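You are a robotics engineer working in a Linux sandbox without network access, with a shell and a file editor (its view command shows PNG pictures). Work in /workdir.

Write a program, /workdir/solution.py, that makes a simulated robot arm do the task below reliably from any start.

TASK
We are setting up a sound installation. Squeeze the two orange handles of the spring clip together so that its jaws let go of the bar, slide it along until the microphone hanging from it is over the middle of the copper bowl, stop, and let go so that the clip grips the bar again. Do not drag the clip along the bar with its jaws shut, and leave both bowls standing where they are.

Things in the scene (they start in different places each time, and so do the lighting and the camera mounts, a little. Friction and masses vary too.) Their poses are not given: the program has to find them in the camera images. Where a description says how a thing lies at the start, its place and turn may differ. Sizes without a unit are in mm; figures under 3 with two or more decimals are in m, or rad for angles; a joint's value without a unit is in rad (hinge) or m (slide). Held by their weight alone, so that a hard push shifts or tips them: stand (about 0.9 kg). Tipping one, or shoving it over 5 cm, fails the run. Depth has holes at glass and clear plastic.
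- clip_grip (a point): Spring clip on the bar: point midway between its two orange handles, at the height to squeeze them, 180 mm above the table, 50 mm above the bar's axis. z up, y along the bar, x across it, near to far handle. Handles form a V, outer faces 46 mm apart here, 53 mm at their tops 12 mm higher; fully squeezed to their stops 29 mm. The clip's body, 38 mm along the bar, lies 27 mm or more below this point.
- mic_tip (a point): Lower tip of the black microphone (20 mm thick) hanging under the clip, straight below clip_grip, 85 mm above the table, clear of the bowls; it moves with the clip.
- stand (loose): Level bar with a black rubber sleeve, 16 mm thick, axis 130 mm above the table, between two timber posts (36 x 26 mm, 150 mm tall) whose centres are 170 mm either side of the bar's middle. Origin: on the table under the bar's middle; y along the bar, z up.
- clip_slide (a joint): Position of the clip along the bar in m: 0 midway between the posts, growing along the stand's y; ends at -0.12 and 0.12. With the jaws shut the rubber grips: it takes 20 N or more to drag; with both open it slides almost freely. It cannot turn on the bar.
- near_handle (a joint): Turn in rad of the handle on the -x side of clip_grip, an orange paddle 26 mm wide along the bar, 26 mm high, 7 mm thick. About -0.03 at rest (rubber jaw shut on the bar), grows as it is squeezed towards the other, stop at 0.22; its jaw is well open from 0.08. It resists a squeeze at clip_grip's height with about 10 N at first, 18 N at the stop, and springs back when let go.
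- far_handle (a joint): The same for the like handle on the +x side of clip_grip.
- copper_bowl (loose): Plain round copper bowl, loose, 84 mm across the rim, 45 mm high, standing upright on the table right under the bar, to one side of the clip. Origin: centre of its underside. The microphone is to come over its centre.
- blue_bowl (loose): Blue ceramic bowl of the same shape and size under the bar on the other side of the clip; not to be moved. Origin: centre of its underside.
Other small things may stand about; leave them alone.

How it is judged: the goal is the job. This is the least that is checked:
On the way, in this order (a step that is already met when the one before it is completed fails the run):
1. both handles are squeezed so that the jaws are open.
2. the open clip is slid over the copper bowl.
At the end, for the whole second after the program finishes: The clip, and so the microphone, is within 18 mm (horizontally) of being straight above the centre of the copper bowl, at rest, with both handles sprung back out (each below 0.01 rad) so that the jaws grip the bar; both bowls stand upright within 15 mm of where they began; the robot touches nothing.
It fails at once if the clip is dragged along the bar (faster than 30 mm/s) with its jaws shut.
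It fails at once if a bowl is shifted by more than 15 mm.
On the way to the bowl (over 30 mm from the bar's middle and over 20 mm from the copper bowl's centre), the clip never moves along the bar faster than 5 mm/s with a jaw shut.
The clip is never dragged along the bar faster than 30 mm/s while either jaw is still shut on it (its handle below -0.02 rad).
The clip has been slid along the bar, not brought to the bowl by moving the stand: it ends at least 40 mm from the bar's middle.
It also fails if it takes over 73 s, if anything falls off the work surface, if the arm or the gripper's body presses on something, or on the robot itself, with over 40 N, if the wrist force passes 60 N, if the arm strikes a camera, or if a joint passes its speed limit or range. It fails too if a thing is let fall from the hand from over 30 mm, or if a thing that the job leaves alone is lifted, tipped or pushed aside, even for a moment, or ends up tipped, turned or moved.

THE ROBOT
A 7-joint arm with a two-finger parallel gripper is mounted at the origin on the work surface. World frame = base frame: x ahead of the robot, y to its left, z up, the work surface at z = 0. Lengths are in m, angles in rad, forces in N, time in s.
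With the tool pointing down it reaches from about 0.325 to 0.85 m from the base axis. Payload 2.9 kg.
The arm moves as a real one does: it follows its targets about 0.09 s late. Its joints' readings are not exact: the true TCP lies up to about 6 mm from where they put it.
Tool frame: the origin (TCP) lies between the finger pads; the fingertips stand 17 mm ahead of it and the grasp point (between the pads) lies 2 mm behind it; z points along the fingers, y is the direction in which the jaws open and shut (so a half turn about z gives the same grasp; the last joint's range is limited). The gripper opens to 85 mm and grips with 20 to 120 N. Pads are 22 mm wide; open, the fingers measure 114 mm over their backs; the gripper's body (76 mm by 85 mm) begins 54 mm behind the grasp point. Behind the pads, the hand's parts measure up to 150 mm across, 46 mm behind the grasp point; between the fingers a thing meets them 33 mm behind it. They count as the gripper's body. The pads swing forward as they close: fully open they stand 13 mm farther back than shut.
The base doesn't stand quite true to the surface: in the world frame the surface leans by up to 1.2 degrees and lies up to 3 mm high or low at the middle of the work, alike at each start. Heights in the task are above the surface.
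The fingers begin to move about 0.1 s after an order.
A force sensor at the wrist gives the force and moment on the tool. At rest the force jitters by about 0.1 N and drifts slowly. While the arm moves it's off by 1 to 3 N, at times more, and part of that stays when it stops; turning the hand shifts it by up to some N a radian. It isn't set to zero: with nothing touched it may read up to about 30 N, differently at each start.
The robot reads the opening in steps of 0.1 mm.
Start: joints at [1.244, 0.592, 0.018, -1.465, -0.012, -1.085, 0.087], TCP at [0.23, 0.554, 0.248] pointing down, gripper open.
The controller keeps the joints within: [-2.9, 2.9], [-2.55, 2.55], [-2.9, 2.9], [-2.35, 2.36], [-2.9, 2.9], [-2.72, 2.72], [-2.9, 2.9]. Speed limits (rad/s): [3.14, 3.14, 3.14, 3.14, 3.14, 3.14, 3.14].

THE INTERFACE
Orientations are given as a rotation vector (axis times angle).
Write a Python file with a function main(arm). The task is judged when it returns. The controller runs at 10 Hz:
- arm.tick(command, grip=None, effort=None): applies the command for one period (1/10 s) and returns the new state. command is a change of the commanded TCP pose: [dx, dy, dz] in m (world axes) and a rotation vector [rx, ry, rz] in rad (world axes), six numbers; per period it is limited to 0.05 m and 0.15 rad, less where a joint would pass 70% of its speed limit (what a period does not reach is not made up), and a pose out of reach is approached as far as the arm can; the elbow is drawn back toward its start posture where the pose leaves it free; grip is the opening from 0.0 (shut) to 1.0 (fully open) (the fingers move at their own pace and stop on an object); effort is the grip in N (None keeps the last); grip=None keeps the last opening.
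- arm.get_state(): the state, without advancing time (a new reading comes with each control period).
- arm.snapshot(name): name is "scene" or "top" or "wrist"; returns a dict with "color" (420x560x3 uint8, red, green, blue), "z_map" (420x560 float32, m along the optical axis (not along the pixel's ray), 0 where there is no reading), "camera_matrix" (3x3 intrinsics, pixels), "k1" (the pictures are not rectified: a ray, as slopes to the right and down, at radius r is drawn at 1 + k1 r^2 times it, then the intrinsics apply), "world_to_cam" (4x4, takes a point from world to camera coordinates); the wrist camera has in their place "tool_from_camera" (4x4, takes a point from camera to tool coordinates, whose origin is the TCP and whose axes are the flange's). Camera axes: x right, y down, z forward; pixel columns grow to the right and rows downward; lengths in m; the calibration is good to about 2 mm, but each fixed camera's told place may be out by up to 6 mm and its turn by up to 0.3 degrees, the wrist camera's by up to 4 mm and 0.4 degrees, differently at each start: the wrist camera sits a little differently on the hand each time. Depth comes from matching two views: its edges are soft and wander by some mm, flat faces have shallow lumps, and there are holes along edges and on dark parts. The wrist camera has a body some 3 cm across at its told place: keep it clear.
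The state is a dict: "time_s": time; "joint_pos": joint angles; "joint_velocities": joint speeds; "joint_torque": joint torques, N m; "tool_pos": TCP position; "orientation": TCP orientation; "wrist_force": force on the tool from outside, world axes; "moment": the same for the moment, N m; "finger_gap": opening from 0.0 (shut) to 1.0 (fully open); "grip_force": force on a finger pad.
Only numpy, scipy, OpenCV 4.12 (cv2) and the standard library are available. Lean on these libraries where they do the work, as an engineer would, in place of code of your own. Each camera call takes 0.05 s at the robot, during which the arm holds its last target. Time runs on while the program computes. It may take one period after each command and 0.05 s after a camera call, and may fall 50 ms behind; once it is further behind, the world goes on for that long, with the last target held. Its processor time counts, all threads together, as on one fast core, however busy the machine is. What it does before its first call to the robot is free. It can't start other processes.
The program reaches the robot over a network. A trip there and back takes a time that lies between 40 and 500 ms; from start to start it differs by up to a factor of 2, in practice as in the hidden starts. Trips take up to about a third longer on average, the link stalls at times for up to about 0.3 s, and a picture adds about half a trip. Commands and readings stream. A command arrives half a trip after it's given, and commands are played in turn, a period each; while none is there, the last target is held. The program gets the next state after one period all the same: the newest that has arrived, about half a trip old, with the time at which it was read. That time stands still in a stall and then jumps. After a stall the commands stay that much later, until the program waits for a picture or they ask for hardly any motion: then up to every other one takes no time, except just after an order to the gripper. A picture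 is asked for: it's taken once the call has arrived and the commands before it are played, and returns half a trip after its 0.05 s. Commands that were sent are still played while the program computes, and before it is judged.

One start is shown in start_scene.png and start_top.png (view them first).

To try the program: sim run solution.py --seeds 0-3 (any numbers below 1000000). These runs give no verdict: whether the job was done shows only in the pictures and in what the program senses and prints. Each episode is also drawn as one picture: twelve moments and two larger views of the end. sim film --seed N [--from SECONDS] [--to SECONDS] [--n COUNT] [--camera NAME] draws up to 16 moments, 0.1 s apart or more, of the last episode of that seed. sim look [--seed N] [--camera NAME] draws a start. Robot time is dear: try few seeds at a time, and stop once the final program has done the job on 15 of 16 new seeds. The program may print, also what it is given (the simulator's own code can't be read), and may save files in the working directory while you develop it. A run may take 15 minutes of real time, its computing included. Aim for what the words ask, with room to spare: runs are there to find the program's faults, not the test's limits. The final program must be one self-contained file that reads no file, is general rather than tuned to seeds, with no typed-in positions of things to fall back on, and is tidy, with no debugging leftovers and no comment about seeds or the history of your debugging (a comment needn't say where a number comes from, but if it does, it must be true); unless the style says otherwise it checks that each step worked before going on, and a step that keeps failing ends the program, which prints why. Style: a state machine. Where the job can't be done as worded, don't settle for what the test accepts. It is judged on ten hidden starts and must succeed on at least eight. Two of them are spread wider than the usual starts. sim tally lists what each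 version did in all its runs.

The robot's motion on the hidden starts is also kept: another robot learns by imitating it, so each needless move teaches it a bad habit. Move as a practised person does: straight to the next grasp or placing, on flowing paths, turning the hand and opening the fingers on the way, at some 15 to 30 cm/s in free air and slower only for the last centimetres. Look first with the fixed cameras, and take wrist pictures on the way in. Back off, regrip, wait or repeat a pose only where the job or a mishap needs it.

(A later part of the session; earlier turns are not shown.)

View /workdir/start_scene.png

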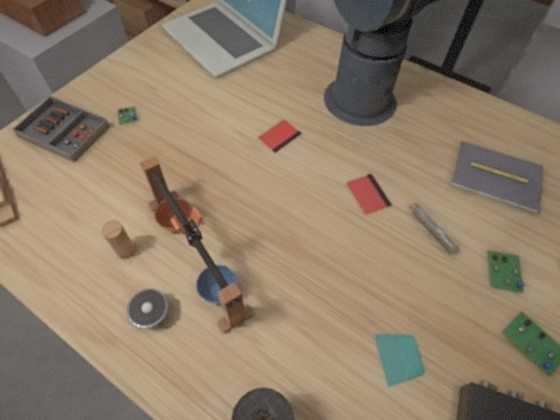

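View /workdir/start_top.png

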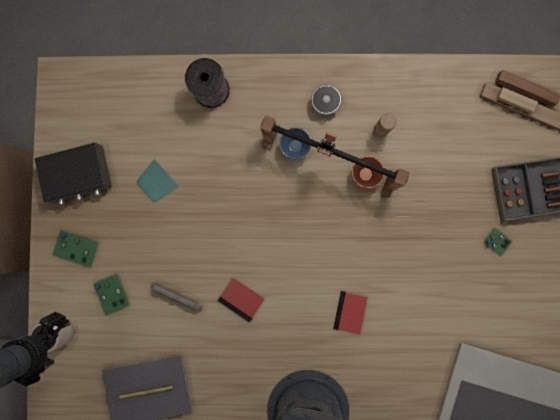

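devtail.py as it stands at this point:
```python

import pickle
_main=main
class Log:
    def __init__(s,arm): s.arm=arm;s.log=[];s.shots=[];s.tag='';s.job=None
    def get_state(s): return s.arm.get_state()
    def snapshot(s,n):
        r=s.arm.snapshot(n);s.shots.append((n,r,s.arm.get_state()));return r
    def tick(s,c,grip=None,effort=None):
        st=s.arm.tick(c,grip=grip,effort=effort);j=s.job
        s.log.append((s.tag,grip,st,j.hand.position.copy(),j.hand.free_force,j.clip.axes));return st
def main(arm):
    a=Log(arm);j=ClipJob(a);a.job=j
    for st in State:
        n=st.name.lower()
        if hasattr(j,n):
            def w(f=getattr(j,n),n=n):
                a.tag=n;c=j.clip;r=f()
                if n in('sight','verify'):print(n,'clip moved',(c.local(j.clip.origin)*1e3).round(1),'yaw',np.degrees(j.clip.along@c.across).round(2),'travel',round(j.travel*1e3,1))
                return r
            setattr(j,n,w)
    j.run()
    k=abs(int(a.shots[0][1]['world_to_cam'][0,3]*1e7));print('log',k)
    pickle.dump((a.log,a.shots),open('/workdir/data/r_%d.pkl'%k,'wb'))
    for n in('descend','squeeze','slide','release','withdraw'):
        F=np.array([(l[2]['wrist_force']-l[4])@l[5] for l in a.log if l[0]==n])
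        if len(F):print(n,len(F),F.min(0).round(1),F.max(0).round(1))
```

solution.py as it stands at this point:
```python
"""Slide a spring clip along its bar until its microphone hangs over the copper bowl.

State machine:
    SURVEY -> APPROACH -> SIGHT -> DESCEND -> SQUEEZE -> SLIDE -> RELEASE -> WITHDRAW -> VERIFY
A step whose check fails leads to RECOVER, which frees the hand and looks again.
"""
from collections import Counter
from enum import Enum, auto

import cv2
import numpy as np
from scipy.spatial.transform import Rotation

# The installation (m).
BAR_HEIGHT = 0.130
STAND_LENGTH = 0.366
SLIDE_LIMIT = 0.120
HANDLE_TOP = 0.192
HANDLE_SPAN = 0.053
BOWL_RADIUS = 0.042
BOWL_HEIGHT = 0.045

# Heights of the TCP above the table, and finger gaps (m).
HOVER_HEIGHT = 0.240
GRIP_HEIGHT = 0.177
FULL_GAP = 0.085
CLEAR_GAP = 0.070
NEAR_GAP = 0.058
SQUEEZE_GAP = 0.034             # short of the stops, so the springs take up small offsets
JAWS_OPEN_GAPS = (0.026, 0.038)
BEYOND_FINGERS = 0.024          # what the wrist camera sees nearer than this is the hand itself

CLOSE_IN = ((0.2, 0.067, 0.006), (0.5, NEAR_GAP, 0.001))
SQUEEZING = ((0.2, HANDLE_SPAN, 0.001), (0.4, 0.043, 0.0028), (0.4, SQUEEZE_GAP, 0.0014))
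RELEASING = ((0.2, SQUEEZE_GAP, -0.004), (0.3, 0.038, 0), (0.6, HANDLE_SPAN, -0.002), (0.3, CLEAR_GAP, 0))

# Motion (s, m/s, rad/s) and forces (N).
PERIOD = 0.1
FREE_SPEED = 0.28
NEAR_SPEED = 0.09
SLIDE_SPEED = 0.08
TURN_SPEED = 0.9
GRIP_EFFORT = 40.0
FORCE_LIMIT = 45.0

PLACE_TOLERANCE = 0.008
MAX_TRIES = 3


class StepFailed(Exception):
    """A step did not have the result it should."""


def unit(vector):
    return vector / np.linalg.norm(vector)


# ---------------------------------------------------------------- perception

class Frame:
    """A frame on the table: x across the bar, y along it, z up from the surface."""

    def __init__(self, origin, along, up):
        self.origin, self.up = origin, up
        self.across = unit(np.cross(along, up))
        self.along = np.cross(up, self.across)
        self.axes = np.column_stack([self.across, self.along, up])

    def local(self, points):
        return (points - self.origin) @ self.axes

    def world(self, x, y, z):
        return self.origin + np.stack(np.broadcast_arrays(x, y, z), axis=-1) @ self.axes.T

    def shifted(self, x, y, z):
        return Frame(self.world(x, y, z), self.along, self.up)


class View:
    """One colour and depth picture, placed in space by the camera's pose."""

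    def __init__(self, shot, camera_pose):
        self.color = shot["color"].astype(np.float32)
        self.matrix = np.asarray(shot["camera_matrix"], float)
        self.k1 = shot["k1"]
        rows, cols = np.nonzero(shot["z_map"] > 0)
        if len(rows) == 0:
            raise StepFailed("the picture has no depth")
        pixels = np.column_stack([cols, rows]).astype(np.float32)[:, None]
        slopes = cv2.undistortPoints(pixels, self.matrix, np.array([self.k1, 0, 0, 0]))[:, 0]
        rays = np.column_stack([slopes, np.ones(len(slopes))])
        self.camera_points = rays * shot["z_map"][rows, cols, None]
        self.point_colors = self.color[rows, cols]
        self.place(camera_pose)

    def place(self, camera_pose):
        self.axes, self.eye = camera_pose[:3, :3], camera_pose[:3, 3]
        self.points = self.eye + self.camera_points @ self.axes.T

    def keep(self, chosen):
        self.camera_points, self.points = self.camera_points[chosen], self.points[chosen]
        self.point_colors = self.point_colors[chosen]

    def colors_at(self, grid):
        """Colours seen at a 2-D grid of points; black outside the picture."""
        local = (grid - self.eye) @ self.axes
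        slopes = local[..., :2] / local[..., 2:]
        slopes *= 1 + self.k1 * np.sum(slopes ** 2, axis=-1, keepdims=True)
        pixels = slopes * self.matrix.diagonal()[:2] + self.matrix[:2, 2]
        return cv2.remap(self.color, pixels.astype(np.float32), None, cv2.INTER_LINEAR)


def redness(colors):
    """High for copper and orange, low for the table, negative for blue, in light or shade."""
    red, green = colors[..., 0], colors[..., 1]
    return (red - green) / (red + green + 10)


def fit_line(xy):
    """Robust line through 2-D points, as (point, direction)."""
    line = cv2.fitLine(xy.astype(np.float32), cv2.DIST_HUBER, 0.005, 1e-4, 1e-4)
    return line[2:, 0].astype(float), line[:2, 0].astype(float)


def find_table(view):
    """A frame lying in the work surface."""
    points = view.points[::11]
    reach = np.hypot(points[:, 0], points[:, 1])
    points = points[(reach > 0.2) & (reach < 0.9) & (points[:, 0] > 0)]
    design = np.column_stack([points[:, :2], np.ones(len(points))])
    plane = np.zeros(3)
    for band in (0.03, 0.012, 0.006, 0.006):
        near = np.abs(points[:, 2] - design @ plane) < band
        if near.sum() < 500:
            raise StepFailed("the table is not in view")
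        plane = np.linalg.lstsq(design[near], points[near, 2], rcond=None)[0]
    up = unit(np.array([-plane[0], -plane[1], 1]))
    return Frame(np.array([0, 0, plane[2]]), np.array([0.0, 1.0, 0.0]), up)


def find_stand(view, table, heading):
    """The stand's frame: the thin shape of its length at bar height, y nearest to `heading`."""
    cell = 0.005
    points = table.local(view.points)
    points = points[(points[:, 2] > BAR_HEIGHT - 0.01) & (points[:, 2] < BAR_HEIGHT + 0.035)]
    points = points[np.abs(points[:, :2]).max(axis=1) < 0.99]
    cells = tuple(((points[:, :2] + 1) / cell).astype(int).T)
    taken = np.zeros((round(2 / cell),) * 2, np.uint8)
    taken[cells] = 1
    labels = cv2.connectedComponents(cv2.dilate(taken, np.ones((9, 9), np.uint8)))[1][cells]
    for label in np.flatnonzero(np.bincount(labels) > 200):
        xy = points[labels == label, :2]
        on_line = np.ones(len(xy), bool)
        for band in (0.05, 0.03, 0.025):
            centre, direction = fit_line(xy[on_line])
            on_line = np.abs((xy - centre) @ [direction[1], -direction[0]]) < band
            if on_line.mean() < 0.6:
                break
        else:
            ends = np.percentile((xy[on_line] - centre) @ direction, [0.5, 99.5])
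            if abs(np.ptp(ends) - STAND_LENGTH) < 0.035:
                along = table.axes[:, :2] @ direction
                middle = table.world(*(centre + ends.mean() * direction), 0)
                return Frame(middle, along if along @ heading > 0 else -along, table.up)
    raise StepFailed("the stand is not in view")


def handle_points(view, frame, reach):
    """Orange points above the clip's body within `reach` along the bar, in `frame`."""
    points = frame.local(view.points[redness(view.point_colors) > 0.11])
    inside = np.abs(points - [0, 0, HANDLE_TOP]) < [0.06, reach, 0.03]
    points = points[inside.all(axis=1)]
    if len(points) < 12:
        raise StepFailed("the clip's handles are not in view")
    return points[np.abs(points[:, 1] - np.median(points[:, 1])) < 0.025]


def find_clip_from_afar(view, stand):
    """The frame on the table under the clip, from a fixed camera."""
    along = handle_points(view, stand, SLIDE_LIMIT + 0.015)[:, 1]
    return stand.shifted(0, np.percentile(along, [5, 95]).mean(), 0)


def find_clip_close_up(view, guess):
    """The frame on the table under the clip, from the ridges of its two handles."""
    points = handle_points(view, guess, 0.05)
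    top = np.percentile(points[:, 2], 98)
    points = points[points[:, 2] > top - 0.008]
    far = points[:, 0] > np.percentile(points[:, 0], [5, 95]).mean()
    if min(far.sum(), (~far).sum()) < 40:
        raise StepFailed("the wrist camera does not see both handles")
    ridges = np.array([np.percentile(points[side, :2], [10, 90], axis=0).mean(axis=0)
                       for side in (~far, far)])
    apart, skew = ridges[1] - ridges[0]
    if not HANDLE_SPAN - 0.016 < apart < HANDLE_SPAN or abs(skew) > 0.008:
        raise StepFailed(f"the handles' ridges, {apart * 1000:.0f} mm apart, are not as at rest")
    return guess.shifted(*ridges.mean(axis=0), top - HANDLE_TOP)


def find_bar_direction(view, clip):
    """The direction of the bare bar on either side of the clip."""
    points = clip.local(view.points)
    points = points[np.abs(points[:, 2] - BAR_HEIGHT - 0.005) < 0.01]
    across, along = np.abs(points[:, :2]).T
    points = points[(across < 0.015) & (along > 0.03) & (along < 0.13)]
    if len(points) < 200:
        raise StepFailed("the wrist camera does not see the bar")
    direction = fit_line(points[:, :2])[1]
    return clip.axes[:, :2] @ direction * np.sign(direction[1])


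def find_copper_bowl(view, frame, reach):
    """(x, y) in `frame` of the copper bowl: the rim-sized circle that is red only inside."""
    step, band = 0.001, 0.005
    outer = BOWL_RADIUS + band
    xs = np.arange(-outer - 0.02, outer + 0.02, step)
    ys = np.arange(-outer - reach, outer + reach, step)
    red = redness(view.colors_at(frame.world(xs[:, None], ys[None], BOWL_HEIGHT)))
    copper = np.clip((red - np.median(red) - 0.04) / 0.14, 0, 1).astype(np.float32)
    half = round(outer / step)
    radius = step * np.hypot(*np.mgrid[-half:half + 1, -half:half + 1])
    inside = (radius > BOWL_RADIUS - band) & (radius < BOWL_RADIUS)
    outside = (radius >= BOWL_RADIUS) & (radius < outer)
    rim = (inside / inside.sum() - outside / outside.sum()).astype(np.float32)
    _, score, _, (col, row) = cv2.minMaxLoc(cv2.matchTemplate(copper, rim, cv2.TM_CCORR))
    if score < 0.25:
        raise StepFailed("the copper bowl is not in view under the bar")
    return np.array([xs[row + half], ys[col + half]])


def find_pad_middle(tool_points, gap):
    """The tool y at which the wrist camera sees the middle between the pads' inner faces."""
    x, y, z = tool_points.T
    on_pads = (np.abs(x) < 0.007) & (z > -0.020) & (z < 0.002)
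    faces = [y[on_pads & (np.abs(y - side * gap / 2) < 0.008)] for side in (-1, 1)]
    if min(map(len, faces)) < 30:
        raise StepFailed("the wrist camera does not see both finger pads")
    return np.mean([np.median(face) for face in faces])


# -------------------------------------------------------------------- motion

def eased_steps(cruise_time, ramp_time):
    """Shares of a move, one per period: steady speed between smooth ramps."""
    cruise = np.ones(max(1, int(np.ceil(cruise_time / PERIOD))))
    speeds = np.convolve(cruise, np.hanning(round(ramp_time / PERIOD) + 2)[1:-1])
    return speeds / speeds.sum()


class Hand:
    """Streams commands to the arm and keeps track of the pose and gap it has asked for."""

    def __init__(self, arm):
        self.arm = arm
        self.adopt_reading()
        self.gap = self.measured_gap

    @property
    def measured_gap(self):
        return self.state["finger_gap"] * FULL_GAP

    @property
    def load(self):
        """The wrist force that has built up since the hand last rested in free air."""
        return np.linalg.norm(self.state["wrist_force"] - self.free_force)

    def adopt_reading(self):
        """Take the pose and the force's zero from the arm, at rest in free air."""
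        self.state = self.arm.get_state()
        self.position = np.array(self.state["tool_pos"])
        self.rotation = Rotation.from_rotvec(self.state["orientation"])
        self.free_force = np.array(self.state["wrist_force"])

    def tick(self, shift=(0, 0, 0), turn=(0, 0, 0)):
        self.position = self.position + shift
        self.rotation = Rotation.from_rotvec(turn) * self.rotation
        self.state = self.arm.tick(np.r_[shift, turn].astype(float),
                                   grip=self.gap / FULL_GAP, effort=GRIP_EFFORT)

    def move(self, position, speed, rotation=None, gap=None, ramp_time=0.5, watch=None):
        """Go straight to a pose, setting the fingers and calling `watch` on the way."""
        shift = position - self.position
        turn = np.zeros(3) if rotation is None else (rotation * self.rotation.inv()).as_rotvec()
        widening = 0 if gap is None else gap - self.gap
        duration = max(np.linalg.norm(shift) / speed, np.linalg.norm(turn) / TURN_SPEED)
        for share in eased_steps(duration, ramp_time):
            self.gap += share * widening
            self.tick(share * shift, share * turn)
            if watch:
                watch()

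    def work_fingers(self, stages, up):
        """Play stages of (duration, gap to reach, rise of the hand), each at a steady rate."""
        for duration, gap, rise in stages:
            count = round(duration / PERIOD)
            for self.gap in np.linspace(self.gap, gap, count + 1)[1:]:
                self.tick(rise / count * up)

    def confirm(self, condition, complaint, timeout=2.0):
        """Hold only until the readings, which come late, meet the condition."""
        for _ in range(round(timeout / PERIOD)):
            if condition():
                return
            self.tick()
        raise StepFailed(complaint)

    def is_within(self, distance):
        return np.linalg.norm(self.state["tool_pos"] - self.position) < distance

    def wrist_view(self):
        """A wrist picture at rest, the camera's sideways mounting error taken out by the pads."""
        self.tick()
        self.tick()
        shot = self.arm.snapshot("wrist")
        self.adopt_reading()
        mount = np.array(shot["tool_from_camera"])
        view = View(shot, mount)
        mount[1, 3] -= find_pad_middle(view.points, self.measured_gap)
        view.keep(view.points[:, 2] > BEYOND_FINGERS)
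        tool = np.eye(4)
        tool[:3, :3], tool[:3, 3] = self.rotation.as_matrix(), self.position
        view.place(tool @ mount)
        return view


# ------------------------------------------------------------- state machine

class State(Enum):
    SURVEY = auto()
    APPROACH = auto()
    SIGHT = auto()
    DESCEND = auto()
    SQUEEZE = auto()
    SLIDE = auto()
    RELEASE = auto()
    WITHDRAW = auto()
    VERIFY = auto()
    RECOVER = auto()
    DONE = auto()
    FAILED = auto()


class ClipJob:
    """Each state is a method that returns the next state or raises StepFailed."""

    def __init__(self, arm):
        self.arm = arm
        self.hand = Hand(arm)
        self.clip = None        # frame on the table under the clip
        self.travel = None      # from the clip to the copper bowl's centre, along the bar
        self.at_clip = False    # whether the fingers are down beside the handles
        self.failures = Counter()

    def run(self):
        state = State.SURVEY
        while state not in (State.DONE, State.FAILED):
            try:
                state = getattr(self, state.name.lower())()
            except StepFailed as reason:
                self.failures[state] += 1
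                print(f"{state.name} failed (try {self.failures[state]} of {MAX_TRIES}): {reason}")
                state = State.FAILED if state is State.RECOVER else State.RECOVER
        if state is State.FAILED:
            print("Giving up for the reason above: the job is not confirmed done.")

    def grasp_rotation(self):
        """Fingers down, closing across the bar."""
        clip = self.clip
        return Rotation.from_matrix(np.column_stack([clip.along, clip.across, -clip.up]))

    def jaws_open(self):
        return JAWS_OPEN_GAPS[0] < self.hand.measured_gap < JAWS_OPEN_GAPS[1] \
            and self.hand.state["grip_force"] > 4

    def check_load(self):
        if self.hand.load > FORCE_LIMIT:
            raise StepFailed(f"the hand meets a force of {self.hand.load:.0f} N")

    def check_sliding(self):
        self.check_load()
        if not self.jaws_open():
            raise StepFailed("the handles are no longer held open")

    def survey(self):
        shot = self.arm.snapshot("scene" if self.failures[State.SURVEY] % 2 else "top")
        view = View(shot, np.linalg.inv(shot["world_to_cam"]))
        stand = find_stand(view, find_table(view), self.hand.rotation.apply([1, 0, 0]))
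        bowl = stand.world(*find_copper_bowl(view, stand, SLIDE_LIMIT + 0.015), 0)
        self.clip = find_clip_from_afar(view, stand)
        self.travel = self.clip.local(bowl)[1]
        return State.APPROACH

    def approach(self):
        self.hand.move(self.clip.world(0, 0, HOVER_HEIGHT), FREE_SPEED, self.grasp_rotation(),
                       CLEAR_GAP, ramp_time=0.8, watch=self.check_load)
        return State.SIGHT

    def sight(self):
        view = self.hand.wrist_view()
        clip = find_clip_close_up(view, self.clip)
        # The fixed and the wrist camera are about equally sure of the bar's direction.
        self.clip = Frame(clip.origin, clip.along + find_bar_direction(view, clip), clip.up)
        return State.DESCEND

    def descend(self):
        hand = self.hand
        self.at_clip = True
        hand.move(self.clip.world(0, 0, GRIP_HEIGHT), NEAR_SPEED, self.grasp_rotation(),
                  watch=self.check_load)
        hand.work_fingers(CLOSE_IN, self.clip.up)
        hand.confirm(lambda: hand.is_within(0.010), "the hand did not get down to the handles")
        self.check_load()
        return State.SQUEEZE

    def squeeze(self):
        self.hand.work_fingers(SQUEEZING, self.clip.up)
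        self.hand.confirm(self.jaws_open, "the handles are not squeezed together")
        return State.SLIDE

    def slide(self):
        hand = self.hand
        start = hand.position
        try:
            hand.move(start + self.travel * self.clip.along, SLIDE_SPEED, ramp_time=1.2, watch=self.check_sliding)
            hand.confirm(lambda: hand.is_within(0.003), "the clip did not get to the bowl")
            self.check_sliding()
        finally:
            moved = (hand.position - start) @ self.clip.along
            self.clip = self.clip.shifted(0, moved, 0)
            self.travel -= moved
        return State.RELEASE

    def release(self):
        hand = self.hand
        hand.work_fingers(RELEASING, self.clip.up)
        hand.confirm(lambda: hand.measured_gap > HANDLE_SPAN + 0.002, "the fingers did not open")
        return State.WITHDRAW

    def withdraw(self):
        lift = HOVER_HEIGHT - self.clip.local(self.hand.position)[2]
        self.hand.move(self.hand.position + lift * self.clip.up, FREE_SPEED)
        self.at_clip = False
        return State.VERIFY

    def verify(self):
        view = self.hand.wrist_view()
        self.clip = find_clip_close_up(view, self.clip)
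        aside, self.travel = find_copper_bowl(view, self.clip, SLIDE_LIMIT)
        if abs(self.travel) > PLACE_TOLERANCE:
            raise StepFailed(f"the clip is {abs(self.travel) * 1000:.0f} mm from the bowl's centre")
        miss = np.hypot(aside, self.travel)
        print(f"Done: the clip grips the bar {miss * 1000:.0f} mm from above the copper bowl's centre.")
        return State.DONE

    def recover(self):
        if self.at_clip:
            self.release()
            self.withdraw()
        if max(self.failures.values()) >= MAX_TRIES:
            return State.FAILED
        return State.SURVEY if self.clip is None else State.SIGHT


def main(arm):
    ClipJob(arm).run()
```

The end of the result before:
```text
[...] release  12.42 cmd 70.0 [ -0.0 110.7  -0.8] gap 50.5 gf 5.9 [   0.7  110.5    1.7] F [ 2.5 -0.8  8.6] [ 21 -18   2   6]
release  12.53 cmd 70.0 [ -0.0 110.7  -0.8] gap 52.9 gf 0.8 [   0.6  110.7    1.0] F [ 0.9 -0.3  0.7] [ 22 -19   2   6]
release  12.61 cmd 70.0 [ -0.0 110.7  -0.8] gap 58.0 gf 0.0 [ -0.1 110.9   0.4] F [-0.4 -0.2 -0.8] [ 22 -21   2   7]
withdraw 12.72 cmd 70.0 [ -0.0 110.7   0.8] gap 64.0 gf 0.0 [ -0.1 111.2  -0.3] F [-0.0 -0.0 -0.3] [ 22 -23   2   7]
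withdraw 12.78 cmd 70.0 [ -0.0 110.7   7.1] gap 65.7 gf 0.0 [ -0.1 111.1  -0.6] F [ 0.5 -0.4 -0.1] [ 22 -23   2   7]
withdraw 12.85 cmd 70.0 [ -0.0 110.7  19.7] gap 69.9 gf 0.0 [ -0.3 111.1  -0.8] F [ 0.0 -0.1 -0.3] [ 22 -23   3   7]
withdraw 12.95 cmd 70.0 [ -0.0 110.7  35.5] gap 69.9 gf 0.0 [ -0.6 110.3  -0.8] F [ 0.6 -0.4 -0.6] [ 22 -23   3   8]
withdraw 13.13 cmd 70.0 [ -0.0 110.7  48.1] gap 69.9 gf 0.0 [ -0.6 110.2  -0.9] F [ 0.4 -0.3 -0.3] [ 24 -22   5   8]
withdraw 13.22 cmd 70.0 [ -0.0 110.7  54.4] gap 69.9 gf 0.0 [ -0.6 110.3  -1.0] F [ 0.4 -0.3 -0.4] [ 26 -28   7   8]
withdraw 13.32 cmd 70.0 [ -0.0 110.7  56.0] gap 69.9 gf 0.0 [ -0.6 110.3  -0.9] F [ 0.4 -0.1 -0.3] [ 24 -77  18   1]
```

```bash
cd /workdir; python3 - <<'E'
s=open('solution.py').read()
def rep(a,b):
    global s
    assert s.count(a)==1,a
    s=s.replace(a,b)
a=s.index('CLOSE_IN = ');b=s.index('# Motion (s')
s=s[:a]+'''# Finger work, as stages of (duration, gap to reach, rise of the hand). In a squeeze the pads
# swing down and the handles up, so the hand rises with them, and sinks as it lets go, lest it
# press the stand down hard or lift it. The joints stick for a moment whenever they reverse,
# so each change of direction is begun ahead of the fingers.
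CLOSING_IN = ((0.2, 0.067, 0.005), (0.5, 0.058, 0.001))
SQUEEZING = ((0.2, HANDLE_SPAN, 0.0008), (0.4, 0.043, 0.0020), (0.4, SQUEEZE_GAP, 0.0018))
RELEASING = ((0.2, SQUEEZE_GAP, -0.003), (0.3, 0.038, -0.0015), (0.6, HANDLE_SPAN, -0.0025),
             (0.4, CLEAR_GAP, 0))
SHOULDER_LAG = 0.004            # how high the hand rides when the shoulder turns to reach out

'''+s[b:]
rep('NEAR_GAP = 0.058\n','')
rep('(CLOSE_IN','(CLOSING_IN')
rep('FORCE_LIMIT = 45.0','FREE_FORCE_LIMIT = 20.0\nHELD_FORCE_LIMIT = 45.0\nDRAG_FORCE_LIMIT = 10.0')
rep('> 0.11]','> 0.07]')
rep('points[:, 2], 98)','points[:, 2], 92)')
rep('''    def move(self, position, speed, rotation=None, gap=None, ramp_time=0.5, watch=None):''','''    def follow(self, path, watch):
        """Pass through one position per period, calling `watch` at each."""
        for position in path:
            self.tick(position - self.position)
            watch()

    def move(self, position, speed, rotation=None, gap=None, ramp_time=0.5, watch=None):''')
rep('''return np.linalg.norm(self.state["wrist_force"] - self.free_force)''','''return self.state["wrist_force"] - self.free_force

    @property
    def lag(self):
        """From the position last read to the one asked for."""
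        return self.position - self.state["tool_pos"]''')
rep('''    def is_within(self, distance):
        return np.linalg.norm(self.state["tool_pos"] - self.position) < distance

''','')
rep('''            for self.gap in np.linspace(self.gap, gap, count + 1)[1:]:
''','''            for next_gap in np.linspace(self.gap, gap, count + 1)[1:]:
                self.gap = next_gap
''')
rep('class Hand:','''def slide_path(start, shift, up):
    """Positions along a slide, lowered against the shoulder's lag once the reach grows."""
    shares = eased_steps(np.linalg.norm(shift) / SLIDE_SPEED, ramp_time=1.2)
    path = start + np.outer(np.cumsum(shares), shift)
    reach = np.hypot(path[:, 0], path[:, 1])
    reached_out = reach - np.minimum.accumulate(reach)
    return path - np.outer(np.interp(reached_out, [0, 0.002], [0, SHOULDER_LAG]), up)


class Hand:''')
a=s.index('    def jaws_open');b=s.index('    def survey')
s=s[:a]+'''    def jaws_open(self):
        narrowest, widest = JAWS_OPEN_GAPS
        return narrowest < self.hand.measured_gap < widest and self.hand.state["grip_force"] > 4

    def check_load(self, limit=FREE_FORCE_LIMIT):
        force = np.linalg.norm(self.hand.load)
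        if force > limit:
            raise StepFailed(f"the hand meets a force of {force:.0f} N")

    def check_sliding(self):
        self.check_load(HELD_FORCE_LIMIT)
        if not self.jaws_open():
            raise StepFailed("the handles are no longer held open")
        if abs(self.hand.load @ self.clip.along) > DRAG_FORCE_LIMIT:
            raise StepFailed("the clip does not slide freely")

'''+s[b:]
rep('''hand.confirm(lambda: hand.is_within(0.010), "the hand did not get down to the handles")''','''hand.confirm(lambda: np.linalg.norm(hand.lag) < 0.010, "the hand did not get to the handles")''')
rep('''            hand.move(start + self.travel * self.clip.along, SLIDE_SPEED, ramp_time=1.2, watch=self.check_sliding)
            hand.confirm(lambda: hand.is_within(0.003), "the clip did not get to the bowl")
''','''            hand.follow(slide_path(start, self.travel * along, self.clip.up), self.check_sliding)
            hand.confirm(lambda: abs(hand.lag @ along) < 0.007, "the clip did not get to the bowl")
''')
rep("        start = hand.position\n","        start, along = hand.position, self.clip.along\n")
rep("start) @ self.clip.along","start) @ along")
a=s.index('    def recover');b=s.index('def main')
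s=s[:a]+'''    def recover(self):
        if self.hand.gap < HANDLE_SPAN:
            self.release()
        if self.at_clip:
            self.withdraw()
        if max(self.failures.values()) >= MAX_TRIES:
            return State.FAILED
        if self.clip is None:
            return State.SURVEY
        return State.SIGHT if abs(self.travel) > PLACE_TOLERANCE else State.VERIFY


'''+s[b:]
rep("self.clip.up, FREE_SPEED)","self.clip.up, FREE_SPEED, gap=CLEAR_GAP)")
rep('''print(f"{state.name} failed (try {self.failures[state]} of {MAX_TRIES}): {reason}")
                state = State.FAILED if state is State.RECOVER else State.RECOVER''','''print(f"{state.name} failed: {reason}")
                unsafe_to_retry = state in (State.APPROACH, State.RECOVER)
                state = State.FAILED if unsafe_to_retry else State.RECOVER''')
open('solution.py','w').write(s)
s=open('devtail.py').read()
s=s.replace("('descend','squeeze','slide','release','withdraw')","('squeeze','slide','release')")
s+='''    L=[l for l in a.log if l[0] in('squeeze','slide','release','withdraw')]
    if not L:return
    t=np.array([l[2]['time_s'] for l in L]);g=np.array([l[2]['finger_gap']*85 for l in L]);P=np.array([l[2]['tool_pos']@l[5] for l in L])*1e3
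    i=[k for k in range(1,len(L)) if t[k]>t[k-1] and min(g[k],g[k-1])<53 and max(g[k],g[k-1])>50]
    H=P[g<35]
    print('along speed at jaw change',[round(float((P[k,1]-P[k-1,1])/(t[k]-t[k-1])),1) for k in i],'held dev xz',(H-H[0]).min(0)[[0,2]].round(1),(H-H[0]).max(0)[[0,2]].round(1))
'''
open('devtail.py','w').write(s)
E
cat solution.py devtail.py > dev.py; sim run dev.py --seeds 0,1,3,4
```

```text
seed 0: ran (16.12 s, 0.23 s of it while the program computed)
  peaks (forces smoothed over 0.04 s; joint_speed as a share of its limit): {'wrist_N': 28.91, 'joint_speed': 0.18}
  printed:
    sight clip moved [-1.4 -2.1  1.9] yaw -0.36 travel 70.3
    Done: the clip grips the bar 5 mm from above the copper bowl's centre.
    verify clip moved [5.1 1.1 0.9] yaw 0.0 travel 0.0
    log 331091
    squeeze 16 [-0.6 -1.1  0.1] [ 1.1  0.6 11.7]
    slide 22 [-2.3 -1.2 -8. ] [ 1.   0.1 18.3]
    release 19 [-0.8 -1.2  1.5] [ 4.7  1.1 30.6]
    along speed at jaw change [0.4, -1.2, 1.7, -0.2, 10.6] held dev xz [ 0.  -0.4] [4.2 0.7]
seed 1: ran (14.59 s, 0.21 s of it while the program computed)
  peaks (forces smoothed over 0.04 s; joint_speed as a share of its limit): {'wrist_N': 14.95, 'joint_speed': 0.24}
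  printed:
    sight clip moved [ 8.4 -6.6  2.6] yaw -0.34 travel -70.6
    Done: the clip grips the bar 2 mm from above the copper bowl's centre.
    verify clip moved [ 2.  -1.2  1. ] yaw 0.0 travel -2.0
    log 547285
    squeeze 14 [-3.3 -0.3 -0.3] [ 0.6  0.9 22.4]
    slide 20 [-4.3 -0.8  1.9] [-1.   1.2 14.8]
    release 18 [-2.4 -0.4 -5.7] [ 1.2  1.  13.7]
    along speed at jaw change [-0.4, 0.3, -1.0, 1.4, -0.2] held dev xz [-0.  0.] [2.  0.7]
seed 3: ran (15.81 s, 0.21 s of it while the program computed)
  peaks (forces smoothed over 0.04 s; joint_speed as a share of its limit): {'wrist_N': 18.45, 'joint_speed': 0.3}
  printed:
    sight clip moved [ 5.9  6.6 -1.1] yaw -0.09 travel 110.7
    Done: the clip grips the bar 1 mm from above the copper bowl's centre.
    verify clip moved [2.1 0.  1.2] yaw 0.0 travel -1.0
    log 443301
    squeeze 15 [-2.2 -0.8 -1. ] [ 0.6  0.5 11.7]
    slide 26 [-3.5 -1.2 -6.9] [ 3.  -0.1 11.4]
    release 18 [-0.5 -0.8 -1.7] [ 3.1  0.4 17.6]
    along speed at jaw change [0.1, -3.0, -2.0, -1.3, 1.3] held dev xz [-0.1 -0. ] [2.9 0.6]
seed 4: ran (16.02 s, 0.19 s of it while the program computed)
  peaks (forces smoothed over 0.04 s; joint_speed as a share of its limit): {'wrist_N': 30.71, 'joint_speed': 0.21}
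  printed:
    sight clip moved [7.4 5.2 0.7] yaw -0.47 travel 91.8
    Done: the clip grips the bar 6 mm from above the copper bowl's centre.
    verify clip moved [4.3 2.8 0.4] yaw 0.0 travel -5.0
    log 443231
    squeeze 16 [-4.2 -0.6 -1.9] [0.4 1.3 8.9]
    slide 25 [-4.4 -1.6 -8.7] [-1.   0.9 21.9]
    release 18 [-1.6 -1.2  0.6] [ 3.5  0.5 32.5]
    along speed at jaw change [4.1, 1.1, 2.3, -1.7, 7.0] held dev xz [-0.3 -0.7] [4.6 0.6]
seed 0 drawn, picture: /workdir/pics/film_18_0.png
seed 1 drawn, picture: /workdir/pics/film_18_1.png
seed 3 drawn, picture: /workdir/pics/film_18_3.png
seed 4 drawn, picture: /workdir/pics/film_18_4.png
4 run
```

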